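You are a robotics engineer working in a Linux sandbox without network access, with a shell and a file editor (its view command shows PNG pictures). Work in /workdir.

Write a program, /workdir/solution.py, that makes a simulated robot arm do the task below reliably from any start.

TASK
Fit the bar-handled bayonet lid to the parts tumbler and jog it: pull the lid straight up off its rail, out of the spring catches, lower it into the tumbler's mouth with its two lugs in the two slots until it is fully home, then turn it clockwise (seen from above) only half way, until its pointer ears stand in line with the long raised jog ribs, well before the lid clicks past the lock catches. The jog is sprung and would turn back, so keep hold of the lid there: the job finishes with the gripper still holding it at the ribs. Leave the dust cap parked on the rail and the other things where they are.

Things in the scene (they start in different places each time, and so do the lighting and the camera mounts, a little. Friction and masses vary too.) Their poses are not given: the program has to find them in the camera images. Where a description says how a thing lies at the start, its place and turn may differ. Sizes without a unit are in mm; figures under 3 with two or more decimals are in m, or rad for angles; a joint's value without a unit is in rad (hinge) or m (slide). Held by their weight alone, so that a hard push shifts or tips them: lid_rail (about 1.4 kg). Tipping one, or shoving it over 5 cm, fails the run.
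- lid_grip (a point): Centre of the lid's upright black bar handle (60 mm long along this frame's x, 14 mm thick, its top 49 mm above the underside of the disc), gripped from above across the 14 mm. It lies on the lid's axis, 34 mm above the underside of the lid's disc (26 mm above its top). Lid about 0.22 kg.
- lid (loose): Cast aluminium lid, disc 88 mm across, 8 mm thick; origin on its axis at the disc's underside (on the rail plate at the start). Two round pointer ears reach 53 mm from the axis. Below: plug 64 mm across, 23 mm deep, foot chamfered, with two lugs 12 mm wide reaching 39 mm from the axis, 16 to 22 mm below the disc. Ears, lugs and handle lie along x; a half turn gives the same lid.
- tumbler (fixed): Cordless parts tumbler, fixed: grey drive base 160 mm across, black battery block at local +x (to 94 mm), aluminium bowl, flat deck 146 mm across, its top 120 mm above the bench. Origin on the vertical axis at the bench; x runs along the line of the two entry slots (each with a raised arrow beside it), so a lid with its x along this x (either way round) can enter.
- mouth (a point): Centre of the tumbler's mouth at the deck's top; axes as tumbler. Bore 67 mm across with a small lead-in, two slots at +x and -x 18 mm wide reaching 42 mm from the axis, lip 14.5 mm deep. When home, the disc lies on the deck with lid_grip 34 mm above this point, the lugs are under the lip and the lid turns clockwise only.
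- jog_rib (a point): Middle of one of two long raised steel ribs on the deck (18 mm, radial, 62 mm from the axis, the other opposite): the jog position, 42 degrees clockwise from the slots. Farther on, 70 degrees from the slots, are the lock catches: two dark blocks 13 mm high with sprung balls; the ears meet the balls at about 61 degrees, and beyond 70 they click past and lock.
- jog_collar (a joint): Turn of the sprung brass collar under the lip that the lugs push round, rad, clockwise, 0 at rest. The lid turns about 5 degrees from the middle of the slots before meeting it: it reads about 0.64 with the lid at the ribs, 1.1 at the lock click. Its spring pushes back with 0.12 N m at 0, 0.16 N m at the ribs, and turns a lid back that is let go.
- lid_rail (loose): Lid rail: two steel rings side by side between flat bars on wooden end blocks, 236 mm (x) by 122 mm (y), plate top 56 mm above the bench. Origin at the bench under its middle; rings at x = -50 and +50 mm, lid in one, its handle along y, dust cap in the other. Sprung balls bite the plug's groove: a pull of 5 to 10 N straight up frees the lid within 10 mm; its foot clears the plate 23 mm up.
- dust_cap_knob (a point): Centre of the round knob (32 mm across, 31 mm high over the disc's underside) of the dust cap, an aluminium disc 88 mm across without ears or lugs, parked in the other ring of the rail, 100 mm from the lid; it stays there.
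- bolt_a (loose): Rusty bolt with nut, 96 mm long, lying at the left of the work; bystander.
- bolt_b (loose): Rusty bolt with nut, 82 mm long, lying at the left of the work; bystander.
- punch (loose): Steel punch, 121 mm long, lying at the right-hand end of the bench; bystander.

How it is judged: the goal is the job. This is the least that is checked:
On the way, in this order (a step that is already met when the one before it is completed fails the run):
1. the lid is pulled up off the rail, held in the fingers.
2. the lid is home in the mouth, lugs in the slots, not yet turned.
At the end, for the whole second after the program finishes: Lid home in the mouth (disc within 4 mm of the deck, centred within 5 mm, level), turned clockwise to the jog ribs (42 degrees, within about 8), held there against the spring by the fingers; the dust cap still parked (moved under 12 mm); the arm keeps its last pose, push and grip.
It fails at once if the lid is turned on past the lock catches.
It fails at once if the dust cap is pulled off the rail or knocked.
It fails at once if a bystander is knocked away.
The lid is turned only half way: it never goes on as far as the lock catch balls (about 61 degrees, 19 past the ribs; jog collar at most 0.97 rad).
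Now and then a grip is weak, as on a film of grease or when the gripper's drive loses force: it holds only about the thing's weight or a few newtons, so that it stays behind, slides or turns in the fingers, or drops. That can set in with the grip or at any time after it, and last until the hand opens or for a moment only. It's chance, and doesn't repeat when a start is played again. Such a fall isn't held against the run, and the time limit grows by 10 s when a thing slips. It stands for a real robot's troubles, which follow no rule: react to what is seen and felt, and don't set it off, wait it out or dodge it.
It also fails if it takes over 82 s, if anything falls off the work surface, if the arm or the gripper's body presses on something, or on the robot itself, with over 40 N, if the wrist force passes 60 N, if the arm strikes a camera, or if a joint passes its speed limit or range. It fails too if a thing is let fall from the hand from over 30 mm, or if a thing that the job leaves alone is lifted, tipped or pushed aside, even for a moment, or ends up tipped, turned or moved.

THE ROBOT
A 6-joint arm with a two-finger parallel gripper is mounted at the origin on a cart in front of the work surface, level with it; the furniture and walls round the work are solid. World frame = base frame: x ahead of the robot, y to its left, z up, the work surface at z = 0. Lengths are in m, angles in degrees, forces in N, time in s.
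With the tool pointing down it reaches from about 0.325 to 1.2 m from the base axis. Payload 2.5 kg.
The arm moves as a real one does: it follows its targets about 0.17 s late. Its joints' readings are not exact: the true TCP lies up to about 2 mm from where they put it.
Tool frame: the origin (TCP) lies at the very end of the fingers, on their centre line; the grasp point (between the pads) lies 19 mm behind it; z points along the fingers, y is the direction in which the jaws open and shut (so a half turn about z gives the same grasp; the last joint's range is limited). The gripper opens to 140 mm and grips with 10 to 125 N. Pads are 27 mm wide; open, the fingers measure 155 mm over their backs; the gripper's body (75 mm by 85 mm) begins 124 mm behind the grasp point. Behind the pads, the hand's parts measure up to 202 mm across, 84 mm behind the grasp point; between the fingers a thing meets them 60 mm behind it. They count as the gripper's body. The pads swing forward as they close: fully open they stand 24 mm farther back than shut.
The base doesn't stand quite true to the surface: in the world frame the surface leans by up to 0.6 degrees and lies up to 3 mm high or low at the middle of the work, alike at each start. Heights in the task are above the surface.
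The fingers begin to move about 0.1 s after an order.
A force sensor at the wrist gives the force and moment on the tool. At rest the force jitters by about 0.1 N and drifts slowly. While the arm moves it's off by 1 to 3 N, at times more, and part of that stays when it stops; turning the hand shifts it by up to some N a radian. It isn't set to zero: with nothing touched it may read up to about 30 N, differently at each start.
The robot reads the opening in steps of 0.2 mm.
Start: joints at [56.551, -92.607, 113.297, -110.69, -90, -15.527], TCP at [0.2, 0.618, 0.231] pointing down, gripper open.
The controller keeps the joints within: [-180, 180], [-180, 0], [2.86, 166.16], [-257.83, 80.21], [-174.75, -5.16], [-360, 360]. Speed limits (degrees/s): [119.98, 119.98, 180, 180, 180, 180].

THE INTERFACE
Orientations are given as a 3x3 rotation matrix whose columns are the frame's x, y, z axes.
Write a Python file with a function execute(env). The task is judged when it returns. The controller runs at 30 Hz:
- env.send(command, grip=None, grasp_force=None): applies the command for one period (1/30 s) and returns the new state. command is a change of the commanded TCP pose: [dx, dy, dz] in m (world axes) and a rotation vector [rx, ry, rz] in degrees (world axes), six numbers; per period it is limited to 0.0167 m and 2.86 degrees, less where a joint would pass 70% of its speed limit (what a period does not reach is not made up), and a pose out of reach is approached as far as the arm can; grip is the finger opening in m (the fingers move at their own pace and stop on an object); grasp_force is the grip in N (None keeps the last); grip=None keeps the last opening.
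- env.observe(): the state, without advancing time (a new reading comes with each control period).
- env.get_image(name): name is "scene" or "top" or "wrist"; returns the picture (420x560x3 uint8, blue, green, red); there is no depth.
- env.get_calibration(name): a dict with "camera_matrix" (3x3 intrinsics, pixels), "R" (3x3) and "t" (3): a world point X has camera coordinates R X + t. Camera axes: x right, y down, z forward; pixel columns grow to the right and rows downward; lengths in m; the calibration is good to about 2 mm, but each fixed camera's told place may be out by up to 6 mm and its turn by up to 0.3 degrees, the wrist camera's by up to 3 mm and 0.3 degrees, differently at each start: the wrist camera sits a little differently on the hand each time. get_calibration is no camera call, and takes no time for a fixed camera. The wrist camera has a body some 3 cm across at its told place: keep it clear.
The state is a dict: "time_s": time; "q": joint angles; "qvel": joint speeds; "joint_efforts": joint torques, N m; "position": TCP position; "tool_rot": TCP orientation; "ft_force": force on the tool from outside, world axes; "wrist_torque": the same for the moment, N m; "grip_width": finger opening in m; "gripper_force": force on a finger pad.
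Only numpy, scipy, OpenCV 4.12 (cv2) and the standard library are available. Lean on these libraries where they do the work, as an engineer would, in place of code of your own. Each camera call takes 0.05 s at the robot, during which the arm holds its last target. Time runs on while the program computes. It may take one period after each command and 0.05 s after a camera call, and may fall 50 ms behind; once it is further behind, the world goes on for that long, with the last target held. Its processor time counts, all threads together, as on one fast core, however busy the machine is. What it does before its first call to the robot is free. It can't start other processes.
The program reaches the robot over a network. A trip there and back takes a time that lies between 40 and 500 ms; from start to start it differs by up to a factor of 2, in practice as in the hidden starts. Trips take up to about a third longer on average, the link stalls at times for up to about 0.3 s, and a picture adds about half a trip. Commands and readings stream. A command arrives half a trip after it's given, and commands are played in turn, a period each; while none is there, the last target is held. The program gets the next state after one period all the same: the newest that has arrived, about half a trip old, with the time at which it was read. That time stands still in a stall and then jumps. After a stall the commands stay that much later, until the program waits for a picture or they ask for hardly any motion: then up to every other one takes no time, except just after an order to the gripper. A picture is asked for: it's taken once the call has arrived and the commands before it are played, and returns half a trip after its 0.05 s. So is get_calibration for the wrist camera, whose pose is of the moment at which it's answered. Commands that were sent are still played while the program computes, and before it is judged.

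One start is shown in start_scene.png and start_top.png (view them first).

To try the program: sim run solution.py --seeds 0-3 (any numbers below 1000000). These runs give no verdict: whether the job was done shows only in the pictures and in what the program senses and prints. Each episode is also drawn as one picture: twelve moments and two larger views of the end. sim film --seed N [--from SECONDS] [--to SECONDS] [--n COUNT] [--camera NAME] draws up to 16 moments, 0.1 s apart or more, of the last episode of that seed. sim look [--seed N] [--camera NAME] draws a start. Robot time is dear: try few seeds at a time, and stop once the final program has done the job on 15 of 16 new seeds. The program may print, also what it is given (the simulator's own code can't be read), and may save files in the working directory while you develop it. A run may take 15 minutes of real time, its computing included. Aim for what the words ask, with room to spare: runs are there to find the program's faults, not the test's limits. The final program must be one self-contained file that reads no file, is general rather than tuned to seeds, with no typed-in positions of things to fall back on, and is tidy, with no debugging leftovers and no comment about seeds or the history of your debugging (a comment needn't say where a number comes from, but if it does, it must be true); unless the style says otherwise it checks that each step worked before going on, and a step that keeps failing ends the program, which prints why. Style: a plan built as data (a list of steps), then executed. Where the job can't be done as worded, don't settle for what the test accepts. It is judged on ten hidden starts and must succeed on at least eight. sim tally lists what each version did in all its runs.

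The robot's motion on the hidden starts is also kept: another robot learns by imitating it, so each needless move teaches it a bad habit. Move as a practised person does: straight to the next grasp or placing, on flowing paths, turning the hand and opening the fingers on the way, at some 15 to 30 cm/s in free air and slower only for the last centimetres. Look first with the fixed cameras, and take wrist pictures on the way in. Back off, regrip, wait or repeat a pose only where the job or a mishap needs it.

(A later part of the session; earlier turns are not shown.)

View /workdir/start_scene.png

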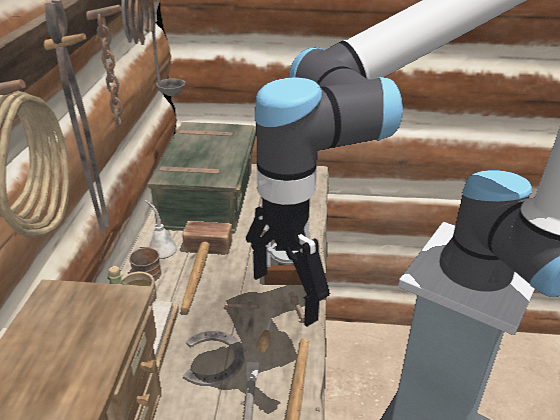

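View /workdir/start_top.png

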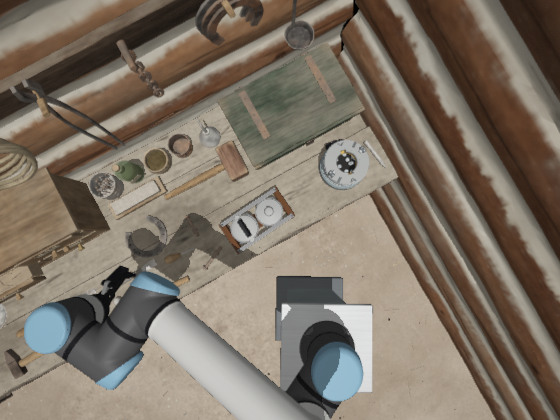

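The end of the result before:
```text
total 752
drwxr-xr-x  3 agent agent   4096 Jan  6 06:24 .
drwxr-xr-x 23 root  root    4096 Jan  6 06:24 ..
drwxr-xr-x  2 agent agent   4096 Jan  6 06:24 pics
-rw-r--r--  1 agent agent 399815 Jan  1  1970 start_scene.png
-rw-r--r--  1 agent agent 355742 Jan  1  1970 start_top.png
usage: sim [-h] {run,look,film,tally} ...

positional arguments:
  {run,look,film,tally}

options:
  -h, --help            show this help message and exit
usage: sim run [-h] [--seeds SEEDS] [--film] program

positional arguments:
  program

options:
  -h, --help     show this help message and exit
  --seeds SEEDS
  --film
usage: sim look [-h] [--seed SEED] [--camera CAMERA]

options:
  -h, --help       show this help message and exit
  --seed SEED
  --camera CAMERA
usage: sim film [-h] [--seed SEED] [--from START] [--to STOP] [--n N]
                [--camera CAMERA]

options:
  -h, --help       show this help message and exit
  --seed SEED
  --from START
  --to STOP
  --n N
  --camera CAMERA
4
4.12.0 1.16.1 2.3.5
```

```bash
cd /workdir; for s in 0 1 2 3; do sim look --seed $s --camera top; done; sim look --seed 0 --camera wrist; ls pics
mkdir -p d; cat > probe0.py <<'E'
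import numpy as np, cv2, pickle, time, os
def execute(env):
    s=env.observe(); print(s)
    out={'s':s}
    for n in ['top','scene','wrist']:
        out[n]=(env.get_image(n),env.get_calibration(n)); print(n,out[n][1],env.observe()['time_s'])
    k=len([f for f in os.listdir('/workdir/d') if f.startswith('p0_')])
    pickle.dump(out,open(f'/workdir/d/p0_{k}.pkl','wb'))
E
sim run probe0.py --seeds 0; ls d pics
```

```text
picture: /workdir/pics/look_1.png
picture: /workdir/pics/look_2.png
picture: /workdir/pics/look_3.png
picture: /workdir/pics/look_4.png
picture: /workdir/pics/look_5.png
look_1.png
look_2.png
look_3.png
look_4.png
look_5.png
seed 0: ran (3.68 s)
  peaks (forces smoothed over 0.04 s; joint_speed as a share of its limit): {'wrist_N': 0.04, 'joint_speed': 0.0}
  printed:
    {'time_s': 0.0, 'q': array([  56.54975313,  -92.60781806,  113.29895083, -110.68926015,
            -90.000264  ,  -15.53025038]), 'qvel': array([ 0.04458618, -0.02689707, -0.10693801, -0.03215025, -0.05357633,
           -0.01876324]), 'joint_efforts': array([ 1.26209226e-01, -3.98313144e+01, -4.47676543e+01, -4.29051923e+00,
           -3.49639707e-04,  8.52727228e-03]), 'position': array([0.20002817, 0.61844515, 0.23119377]), 'tool_rot': array([[ 3.07688710e-01,  9.51487077e-01, -1.41710165e-05],
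           [ 9.51487077e-01, -3.07688710e-01, -2.98097618e-05],
           [-3.27238649e-05, -4.31141193e-06, -9.99999999e-01]]), 'ft_force': array([  3.8981582 ,   7.57618475, -12.69546265]), 'wrist_torque': array([ 0.19118528, -0.2339996 , -0.08011078]), 'gripper_force': 0.0, 'grip_width': 0.13991900000000002}
    top {'camera_matrix': array([[403.17918366,   0.        , 280.67749989],
           [  0.        , 403.17918366, 212.28152435],
           [  0.        ,   0.        ,   1.        ]]), 'R': array([[ 0.00266388, -0.99996745,  0.00761605],
           [-0.99633896, -0.00330485, -0.08542693],
           [ 0.08544932, -0.0073606 , -0.99631533]]), 't': array([0.18627499, 0.49557607, 1.37091094])} 0.4417
    scene {'camera_matrix': array([[537.42822598,   0.        , 287.05962795],
           [  0.        , 537.42822598, 208.46180452],
           [  0.        ,   0.        ,   1.        ]]), 'R': array([[-0.85658389, -0.51558987, -0.02076351],
           [-0.27205951,  0.48545034, -0.83085594],
           [ 0.43846055, -0.70604891, -0.55610007]]), 't': array([0.47141119, 0.12213452, 1.43813821])} 1.0917
    wrist {'camera_matrix': array([[308.29348971,   0.        , 284.9100676 ],
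           [  0.        , 308.29348971, 209.9803789 ],
           [  0.        ,   0.        ,   1.        ]]), 'R': array([[ 9.51412720e-01, -3.07918418e-01, -2.89793390e-04],
           [-3.00123558e-01, -9.27537602e-01,  2.22710232e-01],
           [-6.88453765e-02, -2.11802374e-01, -9.74884644e-01]]), 't': array([0.00124555, 0.60495299, 0.60579814])} 2.1583
1 run
d:
p0_0.pkl

pics:
look_1.png
look_2.png
look_3.png
look_4.png
look_5.png
```

```bash
cd /workdir; python3 -c "
import cv2,numpy as np
im=[cv2.imread(f'pics/look_{i}.png') for i in range(1,6)]
print([i.shape for i in im])
cv2.imwrite('m.png',np.vstack([np.hstack(im[:2]),np.hstack(im[2:4])]))
"
```

View /workdir/m.png

View /workdir/pics/look_5.png

```text
[(420, 560, 3), (420, 560, 3), (420, 560, 3), (420, 560, 3), (420, 560, 3)]
```

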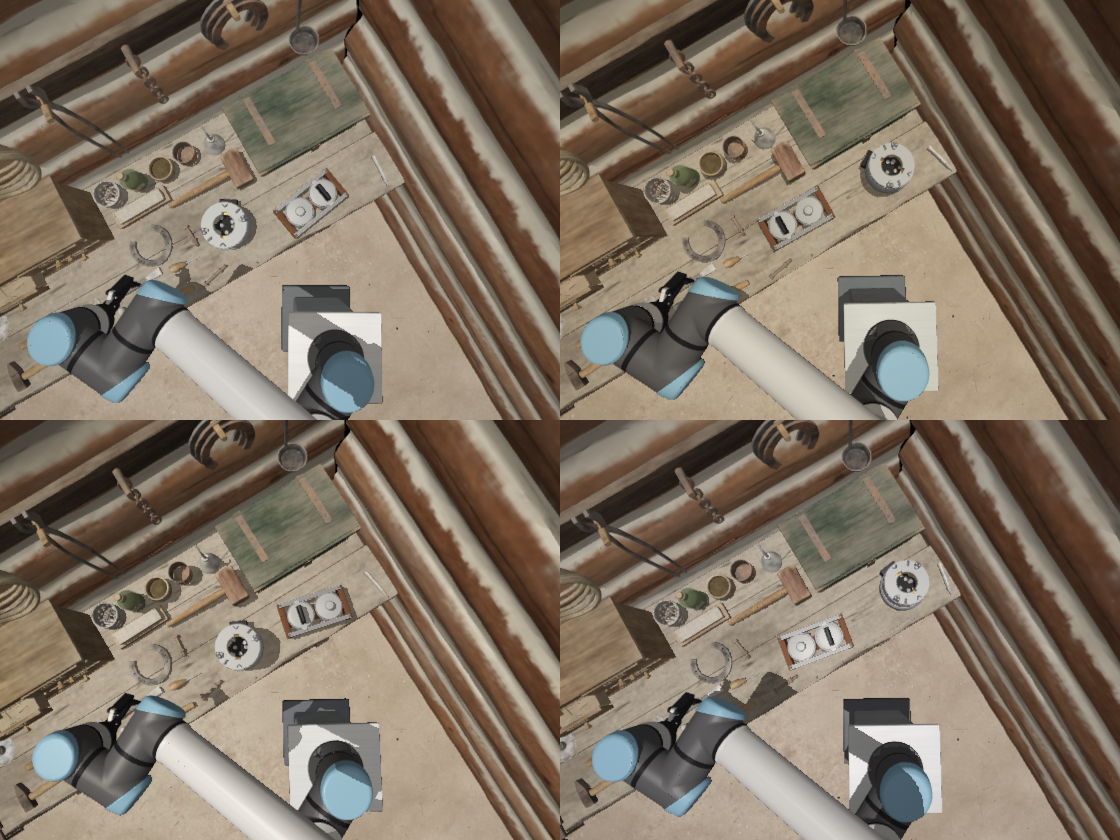

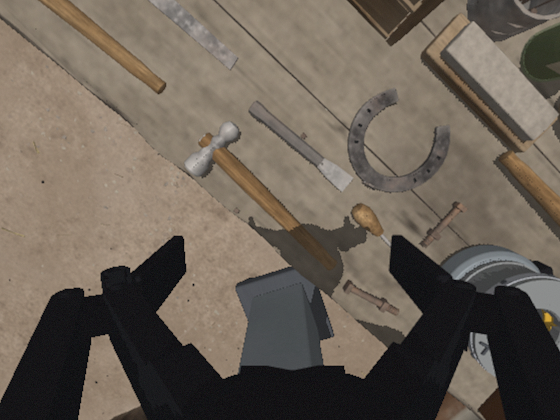

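```bash
cd /workdir; python3 -c "
import cv2,numpy as np,pickle
np.set_printoptions(precision=4,suppress=True)
d=pickle.load(open('d/p0_0.pkl','rb'));s=d['s']
for n in ['top','scene','wrist']:
    c=d[n][1];print(n,-c['R'].T@c['t'])
c=d['wrist'][1];T=s['tool_rot']
print(T.T@(-c['R'].T@c['t']-s['position']));print(T.T@c['R'].T)
im=[cv2.resize(cv2.imread(f'pics/look_{i}.png')[120:270,180:410],None,fx=3.5,fy=3.5,interpolation=cv2.INTER_CUBIC) for i in range(1,5)]
cv2.imwrite('m.png',np.vstack([np.hstack(im[:2]),np.hstack(im[2:4])]))
c=d['top'][1]
def bp(u,v,z):
    C=-c['R'].T@c['t'];r=c['R'].T@np.linalg.inv(c['camera_matrix'])@[u,v,1];return C+r*(z-C[2])/r[2]
print(bp(224,225,.12),bp(322,192,.1),bp(300,210,.08),bp(402,183,0),bp(360,110,0),bp(190,290,0),bp(250,175,0))
"
```

View /workdir/m.png

```text
top [0.3761 0.198  1.4068]
scene [-0.1935  1.1992  0.911 ]
wrist [0.2221 0.6898 0.4559]
[ 0.0747 -0.001  -0.2247]
[[-0.0002 -0.9749 -0.2227]
 [ 1.     -0.0002 -0.0003]
 [ 0.0003 -0.2227  0.9749]]
[0.4451 0.3693 0.12  ] [0.5552 0.0534 0.1   ] [0.4977 0.1243 0.08  ] [ 0.602  -0.2407  0.    ] [ 0.8658 -0.0958  0.    ] [0.2275 0.4988 0.    ] [0.6284 0.2962 0.    ]
```

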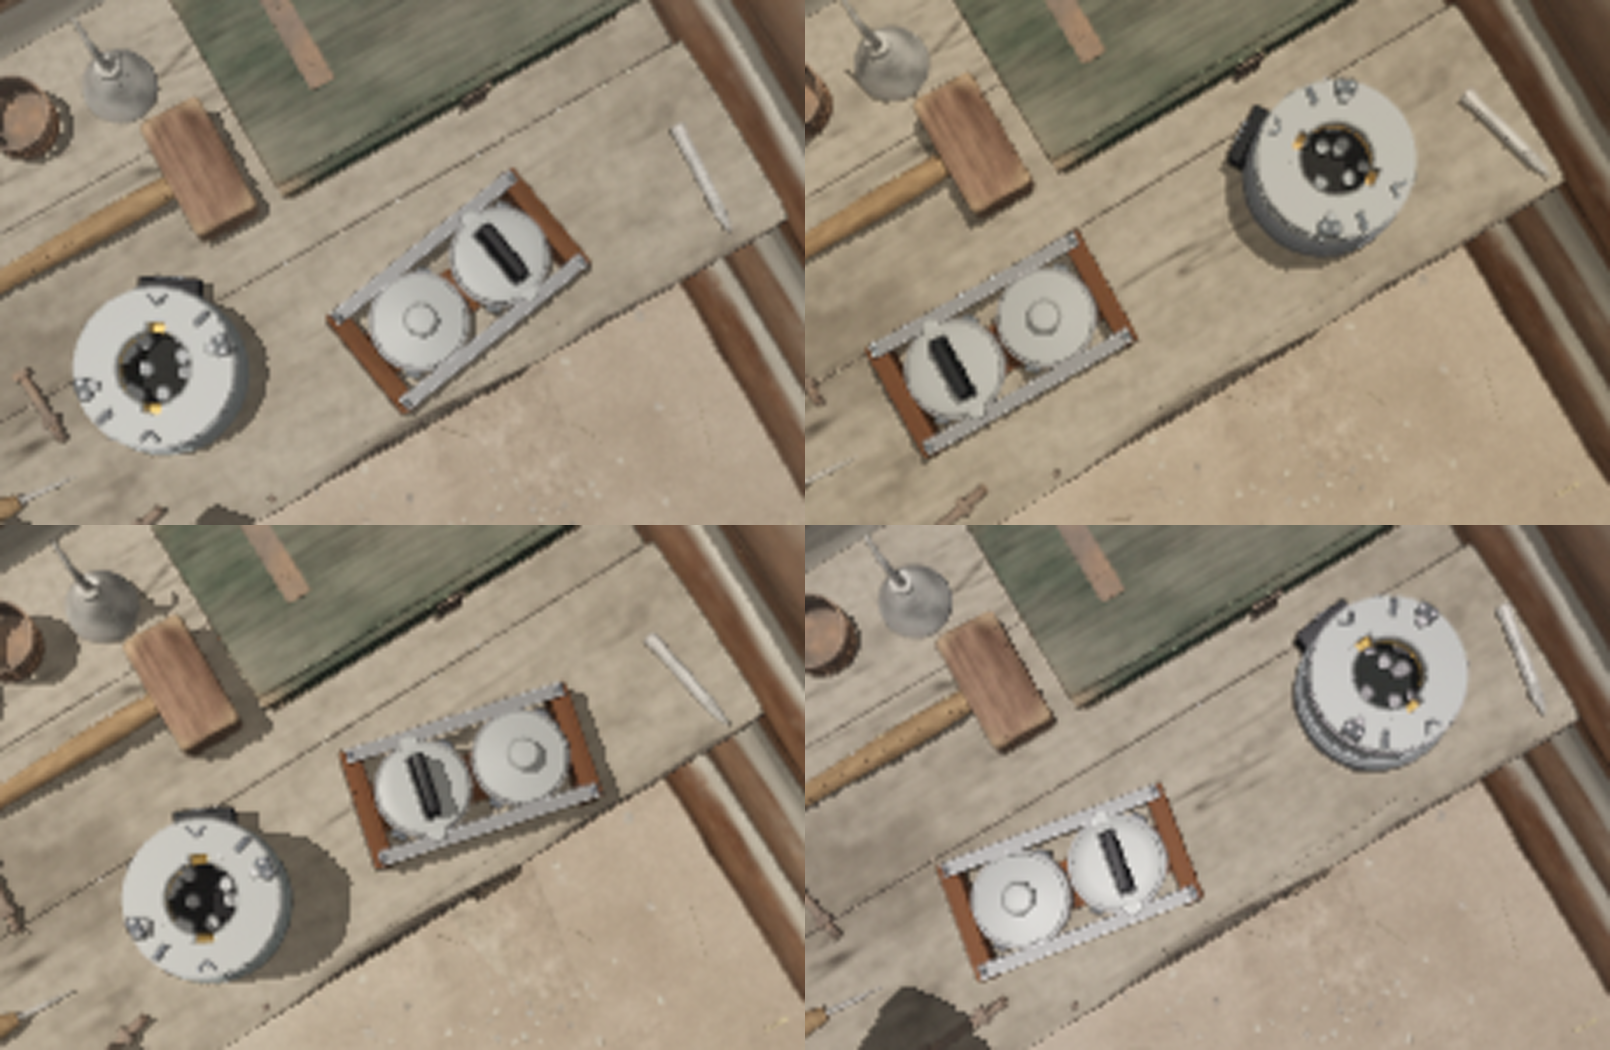

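```bash
cd /workdir; mkdir -p tops; for i in 0 1 2 3; do cp pics/look_$((i+1)).png tops/$i.png; done; for s in $(seq 4 23); do f=$(sim look --seed $s --camera top | awk '{print $2}'); mv $f tops/$s.png; done
cat > coarse.py <<'E'
import numpy as np, cv2
class View:
    def __init__(s,img,K,R,t):
        s.img=img; s.K=K; s.R=R; s.t=t; s.eye=-R.T@t
        s.gray=cv2.cvtColor(img,cv2.COLOR_BGR2GRAY).astype(np.float32)
    def project(s,P):
        c=(P@s.R.T+s.t)@s.K.T
        return c[...,:2]/c[...,2:]
    def plan(s,centre,half,res,src=None):
        n=int(round(half/res))
        A=np.array([[res,0,centre[0]-n*res],[0,res,centre[1]-n*res],[0,0,centre[2]]])
        M=s.R@A; M[:,2]+=s.t
        return cv2.warpPerspective(s.gray if src is None else src,s.K@M,(2*n+1,2*n+1),flags=cv2.INTER_LINEAR|cv2.WARP_INVERSE_MAP,borderMode=cv2.BORDER_REPLICATE)
def paint(fn,half,res,yaw):
    n=int(round(half/res)); k=4
    g=((np.arange((2*n+1)*k)+.5)/k-.5-n)*res
    X,Y=np.meshgrid(g,g); c,s=np.cos(yaw),np.sin(yaw)
    return cv2.resize(fn(c*X+s*Y,-s*X+c*Y).astype(np.float32),(2*n+1,2*n+1),interpolation=cv2.INTER_AREA)
def lid_look(x,y):
    return np.where((abs(x)<.03)&(abs(y)<.007),0.1,np.where(np.hypot(x,y)<.044,1,.65))
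def deck_look(x,y):
    r=np.hypot(x,y)
    return np.where(r<.0335,0.25,np.where(r<.073,1,.65))
def marks(x,y):
    r=np.hypot(x,y); a=np.arctan2(y,x); out=np.ones_like(r)
    for ang,w,l in ((0,.006,.005),(-42,.003,.009),(-70,.008,.008)):
        d=(a-np.radians(ang)+np.pi/2)%np.pi-np.pi/2
        out[(abs(d*r)<w)&(abs(r-.062)<l)]=.5
    return out
RES=.003
YAWS=np.radians(np.arange(0,180,7.5))
LT=[paint(lid_look,.042,RES,a) for a in YAWS]
DT=paint(deck_look,.075,RES,0)
def find(v,z,temps,c=(.55,.1),half=.55):
    P=v.plan((c[0],c[1],z),half,RES); best=[]
    for T in temps:
        _,m,_,loc=cv2.minMaxLoc(cv2.matchTemplate(P,T,cv2.TM_CCOEFF_NORMED)); best.append((m,loc))
    i=int(np.argmax([b[0] for b in best])); m,loc=best[i]
    return np.array(c)+(np.array(loc)+len(temps[0])//2-len(P)//2)*RES,i,m
def deck_yaw(v,c):
    a=np.radians(np.arange(0,360,2.))[:,None]; r=np.arange(.053,.068,.002)[None]
    P=np.stack([c[0]+r*np.cos(a),c[1]+r*np.sin(a),0*a*r+.12],-1)
    uv=v.project(P).astype(np.float32)
    p=cv2.remap(v.gray,uv[...,0],uv[...,1],cv2.INTER_LINEAR).mean(1); p=p[:90]+p[90:]
    d=np.arange(0,180,2.)
    t=sum(-h*np.exp(-.5*(((d-m+90)%180-90)/w)**2) for m,w,h in((0,4,.7),(-42,3,1),(-70,6,1)))
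    sc=[np.corrcoef(p,np.roll(t,k))[0,1] for k in range(90)]
    return np.radians(d[np.argmax(sc)]),max(sc)
E
python3 -c "
from coarse import *
import pickle,time
c=pickle.load(open('d/p0_0.pkl','rb'))['top'][1]
for s in range(24):
    v=View(cv2.imread(f'tops/{s}.png'),c['camera_matrix'],c['R'],c['t']);t=time.process_time()
    p,i,m=find(v,.1,LT);q,_,m2=find(v,.12,[DT]);y,m3=deck_yaw(v,q)
    print(s,p.round(3),np.degrees(YAWS[i]).round(),round(m,2),q.round(3),round(m2,2),np.degrees(y).round(),round(m3,2),round(time.process_time()-t,2),np.linalg.norm(p-q).round(2))
"
```

```text
0 [0.556 0.052] 38.0 0.78 [0.445 0.373] 0.84 178.0 0.96 0.09 0.34
1 [0.448 0.379] 30.0 0.81 [0.643 0.025] 0.82 64.0 0.95 0.08 0.4
2 [0.547 0.124] 22.0 0.7 [0.442 0.328] 0.83 6.0 0.93 0.08 0.23
3 [0.475 0.226] 22.0 0.85 [ 0.652 -0.026] 0.84 38.0 0.97 0.09 0.31
4 [0.502 0.13 ] 22.0 0.88 [0.421 0.298] 0.85 4.0 0.95 0.08 0.19
5 [0.523 0.166] 15.0 0.85 [0.622 0.001] 0.81 18.0 0.97 0.09 0.19
6 [0.577 0.148] 22.0 0.85 [0.451 0.349] 0.84 22.0 0.95 0.08 0.24
7 [0.529 0.211] 45.0 0.86 [ 0.661 -0.008] 0.81 14.0 0.97 0.09 0.26
8 [0.616 0.025] 30.0 0.78 [0.463 0.28 ] 0.83 54.0 0.95 0.07 0.3
9 [0.409 0.337] 45.0 0.85 [ 0.646 -0.008] 0.83 50.0 0.96 0.09 0.42
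10 [0.532 0.178] 45.0 0.83 [0.433 0.346] 0.84 10.0 0.95 0.08 0.19
11 [0.568 0.1  ] 22.0 0.78 [0.442 0.4  ] 0.82 178.0 0.8 0.1 0.33
12 [0.481 0.277] 15.0 0.88 [0.607 0.034] 0.83 8.0 0.95 0.08 0.27
13 [0.505 0.286] 15.0 0.87 [0.628 0.043] 0.84 16.0 0.97 0.09 0.27
14 [0.445 0.223] 38.0 0.84 [0.613 0.013] 0.77 58.0 0.94 0.08 0.27
15 [0.589 0.058] 30.0 0.78 [0.427 0.352] 0.84 0.0 0.95 0.1 0.34
16 [0.493 0.193] 45.0 0.86 [ 0.661 -0.05 ] 0.8 22.0 0.95 0.07 0.3
17 [ 0.658 -0.026] 38.0 0.73 [0.442 0.367] 0.84 24.0 0.97 0.09 0.45
18 [0.43 0.37] 38.0 0.81 [0.592 0.034] 0.8 4.0 0.95 0.08 0.37
19 [0.43  0.367] 38.0 0.83 [0.61  0.025] 0.82 2.0 0.95 0.1 0.39
20 [0.541 0.208] 53.0 0.8 [ 0.619 -0.008] 0.79 36.0 0.65 0.08 0.23
21 [0.547 0.031] 15.0 0.76 [0.448 0.337] 0.82 2.0 0.97 0.09 0.32
22 [0.424 0.31 ] 45.0 0.83 [0.61  0.022] 0.8 42.0 0.94 0.07 0.34
23 [0.487 0.199] 22.0 0.79 [0.466 0.412] 0.82 4.0 0.91 0.12 0.21
```

```bash
cd /workdir; cat > probe1.py <<'E'
import numpy as np, cv2, pickle, os
from scipy.spatial.transform import Rotation as Rot
E
sed 1d coarse.py >> probe1.py; cat >> probe1.py <<'E'
def down(y): 
    c,s=np.cos(y),np.sin(y); return np.array([[c,s,0],[s,-c,0],[0,0,-1.]])
def execute(env):
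    s=env.observe(); log=[]; pics=[]
    st={'p':s['position'].copy(),'R':s['tool_rot'].copy()}
    def send(p,R,**k):
        s=env.send(np.r_[p-st['p'],Rot.from_matrix(R@st['R'].T).as_rotvec(degrees=True)],**k); st['p']=p.copy();st['R']=R; log.append((p.copy(),R,s)); return s
    def go(p,y,v=.2,**k):
        p=np.array(p);p0=st['p'].copy();R0=st['R'];rv=Rot.from_matrix(down(y)@R0.T).as_rotvec()
        n=int(30*max(.4,1.5*np.linalg.norm(p-p0)/v,np.linalg.norm(rv)*1.5))
        for i in range(1,n+1):
            u=i/n;u=u*u*(3-2*u);send(p0+(p-p0)*u,Rot.from_rotvec(rv*u).as_matrix()@R0,**k)
    def hold(n,**k):
        for i in range(n): send(st['p'],st['R'],**k)
    def pic(tag,cal=True,name='wrist'):
        a=env.observe();im=env.get_image(name);b=env.observe();c=env.get_calibration(name) if cal else None;d=env.observe()
        pics.append(dict(tag=tag,im=im,c=c,a=a,b=b,d=d,p=st['p'].copy(),R=st['R'])); print(tag,a['time_s'],b['time_s'],d['time_s'],(b['position']-st['p']).round(4),d['ft_force'].round(1),d['grip_width'],d['gripper_force']); return im,c
    im,c=pic('top',name='top'); v=View(im,c['camera_matrix'],c['R'],c['t'])
    p,i,m=find(v,.1,LT);q,_,m2=find(v,.12,[DT]);y,m3=deck_yaw(v,q); y=(y-.5+np.pi/2)%np.pi-np.pi/2+.5; ly=YAWS[i]
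    print(p,ly,q,y)
    go([*q,.25],y,grip=.05); pic('deck')
    go([*q,.20],y); pic('deck2')
    go([*p,.20],ly); pic('lid20')
    go([*p,.15],ly); pic('lid15')
    go([*p,.125],ly); pic('lid12')
    pic('scene',name='scene')
    k=len([f for f in os.listdir('/workdir/d') if f.startswith('p1_')])
    pickle.dump(dict(log=log,pics=pics,p=p,ly=ly,q=q,y=y),open(f'/workdir/d/p1_{k}.pkl','wb'))
E
sim run probe1.py --seeds 1; python3 -c "
import cv2,numpy as np,pickle
np.set_printoptions(precision=5,suppress=True)
d=pickle.load(open('d/p1_0.pkl','rb'))
im=[cv2.resize(p['im'],None,fx=1.4,fy=1.4,interpolation=cv2.INTER_CUBIC) for p in d['pics'][1:]]
cv2.imwrite('m.png',np.vstack([np.hstack(im[:2]),np.hstack(im[2:4]),np.hstack(im[4:6])]))
from scipy.spatial.transform import Rotation as Rot
for p in d['pics'][1:6]:
    c=p['c'];s=p['d'];T=s['tool_rot'];print(T.T@(-c['R'].T@c['t']-s['position']),Rot.from_matrix(T.T@c['R'].T).as_rotvec(degrees=True),s['position']-p['p'])
print(c['camera_matrix'])
"
```

View /workdir/m.png

```text
seed 1: ran (17.51 s)
  peaks (forces smoothed over 0.04 s; joint_speed as a share of its limit): {'wrist_N': 1.31, 'joint_speed': 0.2}
  printed:
    top 0.0 0.4167 0.4167 [-0. -0. -0.] [ 1.3 -7.  -3.3] 0.13991900000000002 0.0
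    [0.418 0.361] 0.5235987755982988 [0.604 0.004] 1.0821041362364845
    deck 5.9167 6.575 6.9667 [-0.0001  0.0002 -0.    ] [ 1.1 -7.2 -3.2] 0.049922 0.0
    deck2 7.3583 7.9833 8.35 [-0.0002  0.      0.002 ] [ 1.  -7.2 -3.1] 0.049922 0.0
    lid20 11.3583 12.0417 12.45 [ 0.0002 -0.0003  0.    ] [ 0.3 -7.5 -3.1] 0.049922 0.0
    lid15 12.8667 13.4833 13.9 [-0.0002 -0.0001  0.0013] [ 0.3 -7.3 -3.2] 0.049922 0.0
    lid12 14.325 14.9917 15.4167 [-0.0001 -0.      0.0006] [ 0.2 -7.5 -3.2] 0.049922 0.0
    scene 15.4167 15.975 15.975 [0. 0. 0.] [ 0.2 -7.5 -3.2] 0.049922 0.0
seed 1 drawn, picture: /workdir/pics/film_2_1.png
1 run
[ 0.07467 -0.00096 -0.22466] [-10.08977 -10.11479  89.5978 ] [-0.00001 -0.00001 -0.00001]
[ 0.07465 -0.00097 -0.22461] [-10.08913 -10.12057  89.59743] [0.00001 0.00001 0.00006]
[ 0.07466 -0.00096 -0.22465] [-10.08796 -10.11611  89.59669] [-0.00001 -0.       0.     ]
[ 0.07468 -0.00096 -0.22465] [-10.08786 -10.11824  89.59938] [-0.00001 -0.00001  0.00001]
[ 0.07467 -0.00097 -0.22465] [-10.08917 -10.11509  89.59659] [-0.00001 -0.00001  0.     ]
[[308.29349   0.      284.91007]
 [  0.      308.29349 209.98038]
 [  0.        0.        1.     ]]
```

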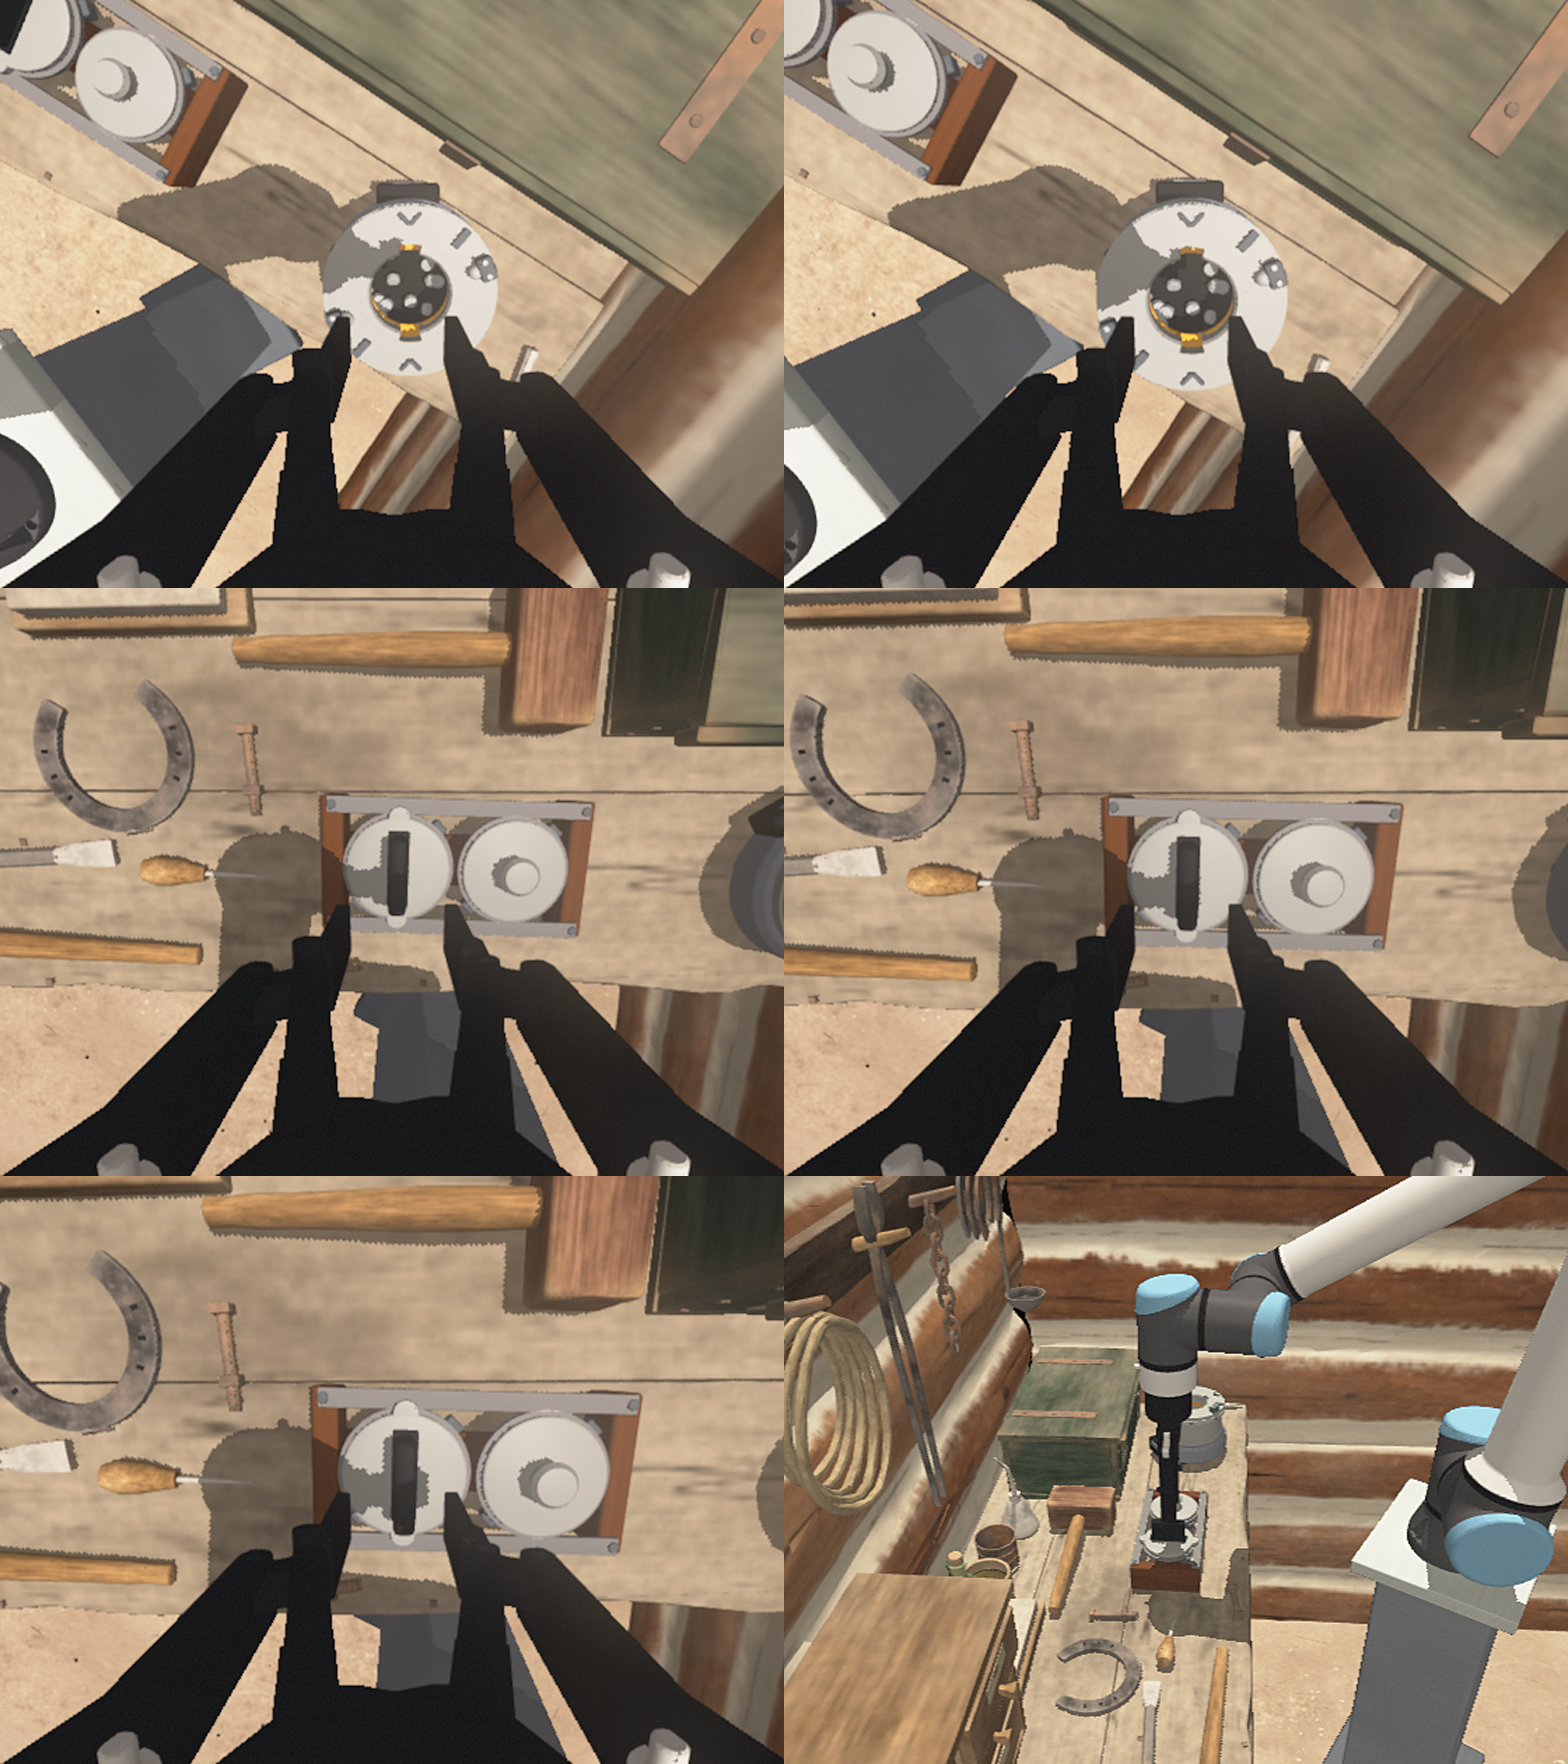

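```bash
cd /workdir; python3 -c "
import cv2,numpy as np,pickle
np.set_printoptions(precision=5,suppress=True)
d=pickle.load(open('d/p1_0.pkl','rb'))
a=d['pics'][2]['im'][120:290,205:375];b=d['pics'][5]['im'][130:300,205:375]
cv2.imwrite('m.png',cv2.resize(np.hstack([a,b]),None,fx=5,fy=5,interpolation=cv2.INTER_CUBIC))
L=d['log']
i0=[i for i in range(len(L)) if L[i][2]['time_s']>6.9][0]
for p,R,s in L[i0:i0+60]: print(round(s['time_s'],3),p.round(4),s['position'].round(4),s['ft_force'].round(1))
print([ (round(s['time_s'],2),s['grip_width']) for p,R,s in L[:60:3]])
"
```

View /workdir/m.png

```text
7.0 [0.604 0.004 0.249] [0.604 0.004 0.25 ] [ 1.  -7.1 -3.3]
7.033 [0.604  0.004  0.2463] [0.604 0.004 0.25 ] [ 1.1 -7.1 -3.3]
7.075 [0.604  0.004  0.2422] [0.604 0.004 0.25 ] [ 1.  -7.1 -3.2]
7.108 [0.604 0.004 0.237] [0.604 0.004 0.25 ] [ 1.1 -7.1 -3.2]
7.142 [0.604  0.004  0.2312] [0.604 0.004 0.25 ] [ 1.1 -7.2 -3.2]
7.175 [0.604 0.004 0.225] [0.604 0.004 0.25 ] [ 1.1 -7.1 -3.3]
7.217 [0.604  0.004  0.2188] [0.604 0.004 0.25 ] [ 1.1 -7.  -3.2]
7.25 [0.604 0.004 0.213] [0.604 0.004 0.25 ] [ 1.  -7.1 -3.2]
7.283 [0.604  0.004  0.2078] [0.604 0.004 0.25 ] [ 1.1 -7.1 -3.2]
7.308 [0.604  0.004  0.2037] [0.604 0.004 0.25 ] [ 1.1 -7.1 -3.1]
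7.325 [0.604 0.004 0.201] [0.604 0.004 0.25 ] [ 1.1 -7.1 -3.2]
7.358 [0.604 0.004 0.2  ] [0.604 0.004 0.25 ] [ 1.  -7.2 -3.2]
8.383 [0.6039 0.0041 0.2   ] [0.604 0.004 0.2  ] [ 1.  -7.2 -3.1]
8.442 [0.6037 0.0045 0.2   ] [0.604 0.004 0.2  ] [ 0.9 -7.1 -3.1]
8.475 [0.6034 0.0052 0.2   ] [0.604 0.004 0.2  ] [ 1.  -7.2 -3.2]
8.508 [0.6029 0.0061 0.2   ] [0.604 0.004 0.2  ] [ 0.9 -7.3 -3.1]
8.542 [0.6023 0.0072 0.2   ] [0.604 0.004 0.2  ] [ 1.  -7.2 -3.2]
8.542 [0.6016 0.0085 0.2   ] [0.604 0.004 0.2  ] [ 1.  -7.2 -3.2]
8.558 [0.6008 0.0101 0.2   ] [0.604 0.004 0.2  ] [ 1.  -7.3 -3.2]
8.592 [0.5999 0.012  0.2   ] [0.604 0.004 0.2  ] [ 1.  -7.2 -3.1]
8.625 [0.5988 0.014  0.2   ] [0.604 0.004 0.2  ] [ 1.1 -7.3 -3.1]
8.658 [0.5976 0.0162 0.2   ] [0.604 0.004 0.2  ] [ 1.  -7.2 -3.1]
8.725 [0.5963 0.0187 0.2   ] [0.604 0.004 0.2  ] [ 1.  -7.2 -3.1]
8.758 [0.595  0.0213 0.2   ] [0.604 0.004 0.2  ] [ 1.  -7.2 -3. ]
8.792 [0.5935 0.0242 0.2   ] [0.604 0.004 0.2  ] [ 1.  -7.2 -3.1]
8.825 [0.5919 0.0272 0.2   ] [0.604 0.004 0.2  ] [ 1.  -7.4 -3.1]
8.858 [0.5902 0.0304 0.2   ] [0.604  0.0041 0.2   ] [ 1.  -7.5 -3.1]
8.892 [0.5885 0.0338 0.2   ] [0.6039 0.0043 0.2   ] [ 1.  -7.7 -3.2]
8.925 [0.5866 0.0374 0.2   ] [0.6037 0.0046 0.2   ] [ 0.8 -7.4 -3.4]
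8.958 [0.5847 0.0411 0.2   ] [0.6035 0.005  0.2   ] [ 0.9 -7.5 -3.3]
8.992 [0.5826 0.045  0.2   ] [0.6031 0.0056 0.2   ] [ 1.1 -7.7 -3.3]
9.025 [0.5805 0.0491 0.2   ] [0.6027 0.0065 0.2   ] [ 1.1 -7.9 -3.5]
9.05 [0.5783 0.0532 0.2   ] [0.6023 0.0073 0.2   ] [ 1.6 -7.7 -3.6]
9.083 [0.5761 0.0576 0.2   ] [0.6017 0.0085 0.2   ] [ 1.3 -7.9 -3.4]
9.117 [0.5738 0.062  0.2   ] [0.6009 0.01   0.2   ] [ 0.9 -7.7 -3. ]
9.15 [0.5714 0.0666 0.2   ] [0.6    0.0116 0.2   ] [ 1.2 -7.5 -2.8]
9.208 [0.5689 0.0713 0.2   ] [0.5983 0.015  0.2   ] [ 1.  -6.9 -2.5]
9.242 [0.5664 0.0762 0.2   ] [0.5974 0.0167 0.2   ] [ 1.  -6.6 -2.9]
9.275 [0.5638 0.0811 0.2   ] [0.5966 0.0182 0.2   ] [ 1.  -7.1 -3.2]
9.292 [0.5612 0.0862 0.2   ] [0.5962 0.0189 0.2   ] [ 1.4 -7.1 -3.3]
9.325 [0.5585 0.0913 0.2   ] [0.5954 0.0206 0.2   ] [ 1.  -7.8 -3.2]
9.358 [0.5558 0.0966 0.2   ] [0.5944 0.0225 0.2   ] [ 0.9 -8.  -3.2]
9.392 [0.553  0.1019 0.2   ] [0.5933 0.0247 0.2   ] [ 0.7 -7.8 -3.9]
9.45 [0.5502 0.1073 0.2   ] [0.5909 0.0292 0.2   ] [ 0.7 -7.1 -3.4]
9.483 [0.5473 0.1128 0.2   ] [0.5894 0.0322 0.2   ] [ 0.9 -7.3 -3.7]
9.517 [0.5444 0.1184 0.2   ] [0.5877 0.0354 0.2   ] [ 0.7 -7.6 -3.3]
9.533 [0.5415 0.124  0.2   ] [0.5869 0.0371 0.2   ] [ 0.5 -7.4 -3.5]
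9.567 [0.5385 0.1297 0.2   ] [0.585  0.0406 0.2   ] [ 1.2 -7.  -2.6]
9.6 [0.5355 0.1354 0.2   ] [0.5831 0.0443 0.2   ] [ 0.6 -6.9 -2.8]
9.633 [0.5325 0.1412 0.2   ] [0.5811 0.0483 0.2   ] [ 0.4 -7.9 -3.2]
9.675 [0.5295 0.147  0.2   ] [0.5784 0.0534 0.2   ] [ 1.5 -7.8 -3.6]
9.708 [0.5264 0.1529 0.2   ] [0.5762 0.0576 0.2001] [ 1.2 -7.4 -2.5]
9.742 [0.5234 0.1588 0.2   ] [0.5739 0.062  0.2   ] [ 1.6 -7.8 -2.7]
9.775 [0.5203 0.1647 0.2   ] [0.5716 0.0666 0.2   ] [ 0.9 -8.  -2.4]
9.8 [0.5172 0.1706 0.2   ] [0.5697 0.0701 0.2   ] [ 1.2 -8.2 -1.6]
9.833 [0.5141 0.1766 0.2   ] [0.5673 0.0749 0.2   ] [ 1.4 -7.9 -2.7]
9.867 [0.511  0.1825 0.2   ] [0.5647 0.0798 0.2   ] [ 1.7 -7.5 -2.6]
9.9 [0.5079 0.1884 0.2   ] [0.5622 0.0847 0.2001] [ 0.8 -7.9 -3.4]
9.917 [0.5048 0.1944 0.2   ] [0.5609 0.0873 0.2   ] [ 0.6 -7.2 -3.4]
9.95 [0.5017 0.2003 0.2   ] [0.5582 0.0924 0.2   ] [ 0.8 -7.5 -3.8]
[(0.45, 0.13991900000000002), (0.54, 0.13991900000000002), (0.62, 0.13991900000000002), (0.72, 0.13991900000000002), (0.85, 0.13991900000000002), (0.88, 0.137629), (0.98, 0.113584), (1.11, 0.082211), (1.2, 0.059311), (1.35, 0.049922), (1.36, 0.049922), (1.45, 0.049922), (1.62, 0.049922), (1.73, 0.049922), (1.85, 0.049922), (1.88, 0.049922), (2.05, 0.049922), (2.15, 0.049922), (2.23, 0.049922), (2.32, 0.049922)]
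```

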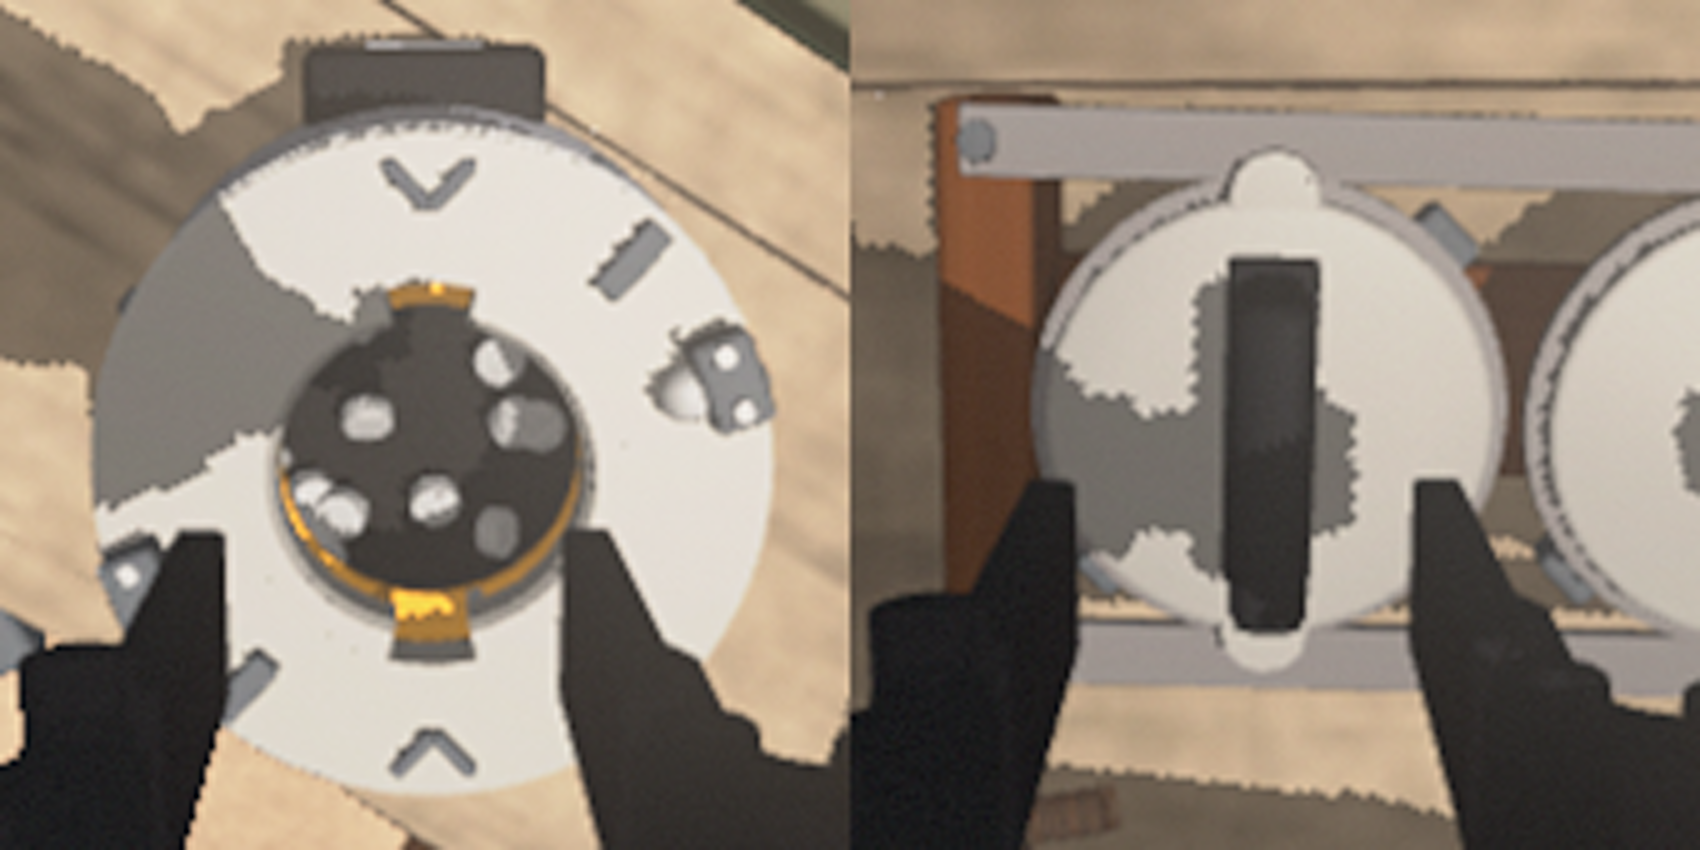

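```bash
cd /workdir; cat > t1.py <<'E'
from coarse import *
import pickle
from scipy.optimize import least_squares
from scipy.ndimage import map_coordinates
np.set_printoptions(precision=4,suppress=True)
d=pickle.load(open('d/p1_0.pkl','rb'))
def V(p): c=p['c'];return View(p['im'],c['camera_matrix'],c['R'],c['t'])
def circ(v,c,r,L=.006):
    c=np.array(c)
    for L in (L,.004,.002,.002):
        a=np.radians(np.arange(0,360,2.));n=np.c_[np.cos(a),np.sin(a),0*a]
        o=np.arange(-L,L,.0002);uv=v.project(c+n[:,None]*(r+o)[None,:,None])
        pr=map_coordinates(np.log(v.gray+10),[uv[...,1],uv[...,0]],order=3);g=-np.gradient(pr,axis=1);k=g.argmax(1)
        m=uv[np.arange(len(a)),k];ok=pr.min(1)>np.log(85)
        ray=np.c_[m,np.ones(len(m))]@np.linalg.inv(v.K).T@v.R
        def f(x): Q=v.eye+ray*((x[2]-v.eye[2])/ray[:,2])[:,None];return (np.hypot(*(Q-x)[:,:2].T)-r)[ok]*1e3
        c=least_squares(f,c,loss='cauchy',f_scale=.3,x_scale=1e-3).x
    return c
def show(v,c,yaw,half,res):
    n=int(half/res);g=np.arange(-n,n+1)*res;Y,X=np.meshgrid(-g,-g)
    P=np.stack([c[0]+np.cos(yaw)*X-np.sin(yaw)*Y,c[1]+np.sin(yaw)*X+np.cos(yaw)*Y,0*X+c[2]],-1)
    uv=v.project(P).astype(np.float32);im=cv2.remap(v.img,uv[...,0],uv[...,1],cv2.INTER_CUBIC)
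    for k in range(-8,9):
        j=int(n+k*.01/res)
        for l in range(-8,9): cv2.circle(im,(j,int(n+l*.01/res)),1,(0,0,255) if k and l else (255,0,0),-1)
    return im
out=[]
for i in (1,2):
    v=V(d['pics'][i]);q,_,m=find(v,.12,[DT],d['q'],.12);c=circ(v,[*q,.12],.073,.01);y,m=deck_yaw(v,c);print(c,np.degrees(y),m);out.append(show(v,c,y,.08,.0002))
for i in (3,5):
    v=V(d['pics'][i]);q,k,m=find(v,.085,LT,d['p'],.08);q=find(v,.064,[paint(lambda x,y:(np.hypot(x,y)<.044)*1.,.05,RES,0)],q,.06)[0];c=circ(v,[*q,.064],.044,.006);print(c,np.degrees(YAWS[k]));out.append(show(v,c,np.radians(25),.06,.00015)[:801,:801])
cv2.imwrite('m.png',np.vstack([np.hstack(out[:2]),np.hstack(out[2:])]))
E
python3 t1.py
```

View /workdir/m.png

```text
[ 0.6087 -0.003   0.126 ] 178.0 0.7589360313136144
[ 0.6069 -0.0008  0.1077] 178.0 0.6505106142226483
[0.4254 0.3663 0.0449] 29.999999999999996
[0.4372 0.3771 0.0676] 29.999999999999996
```

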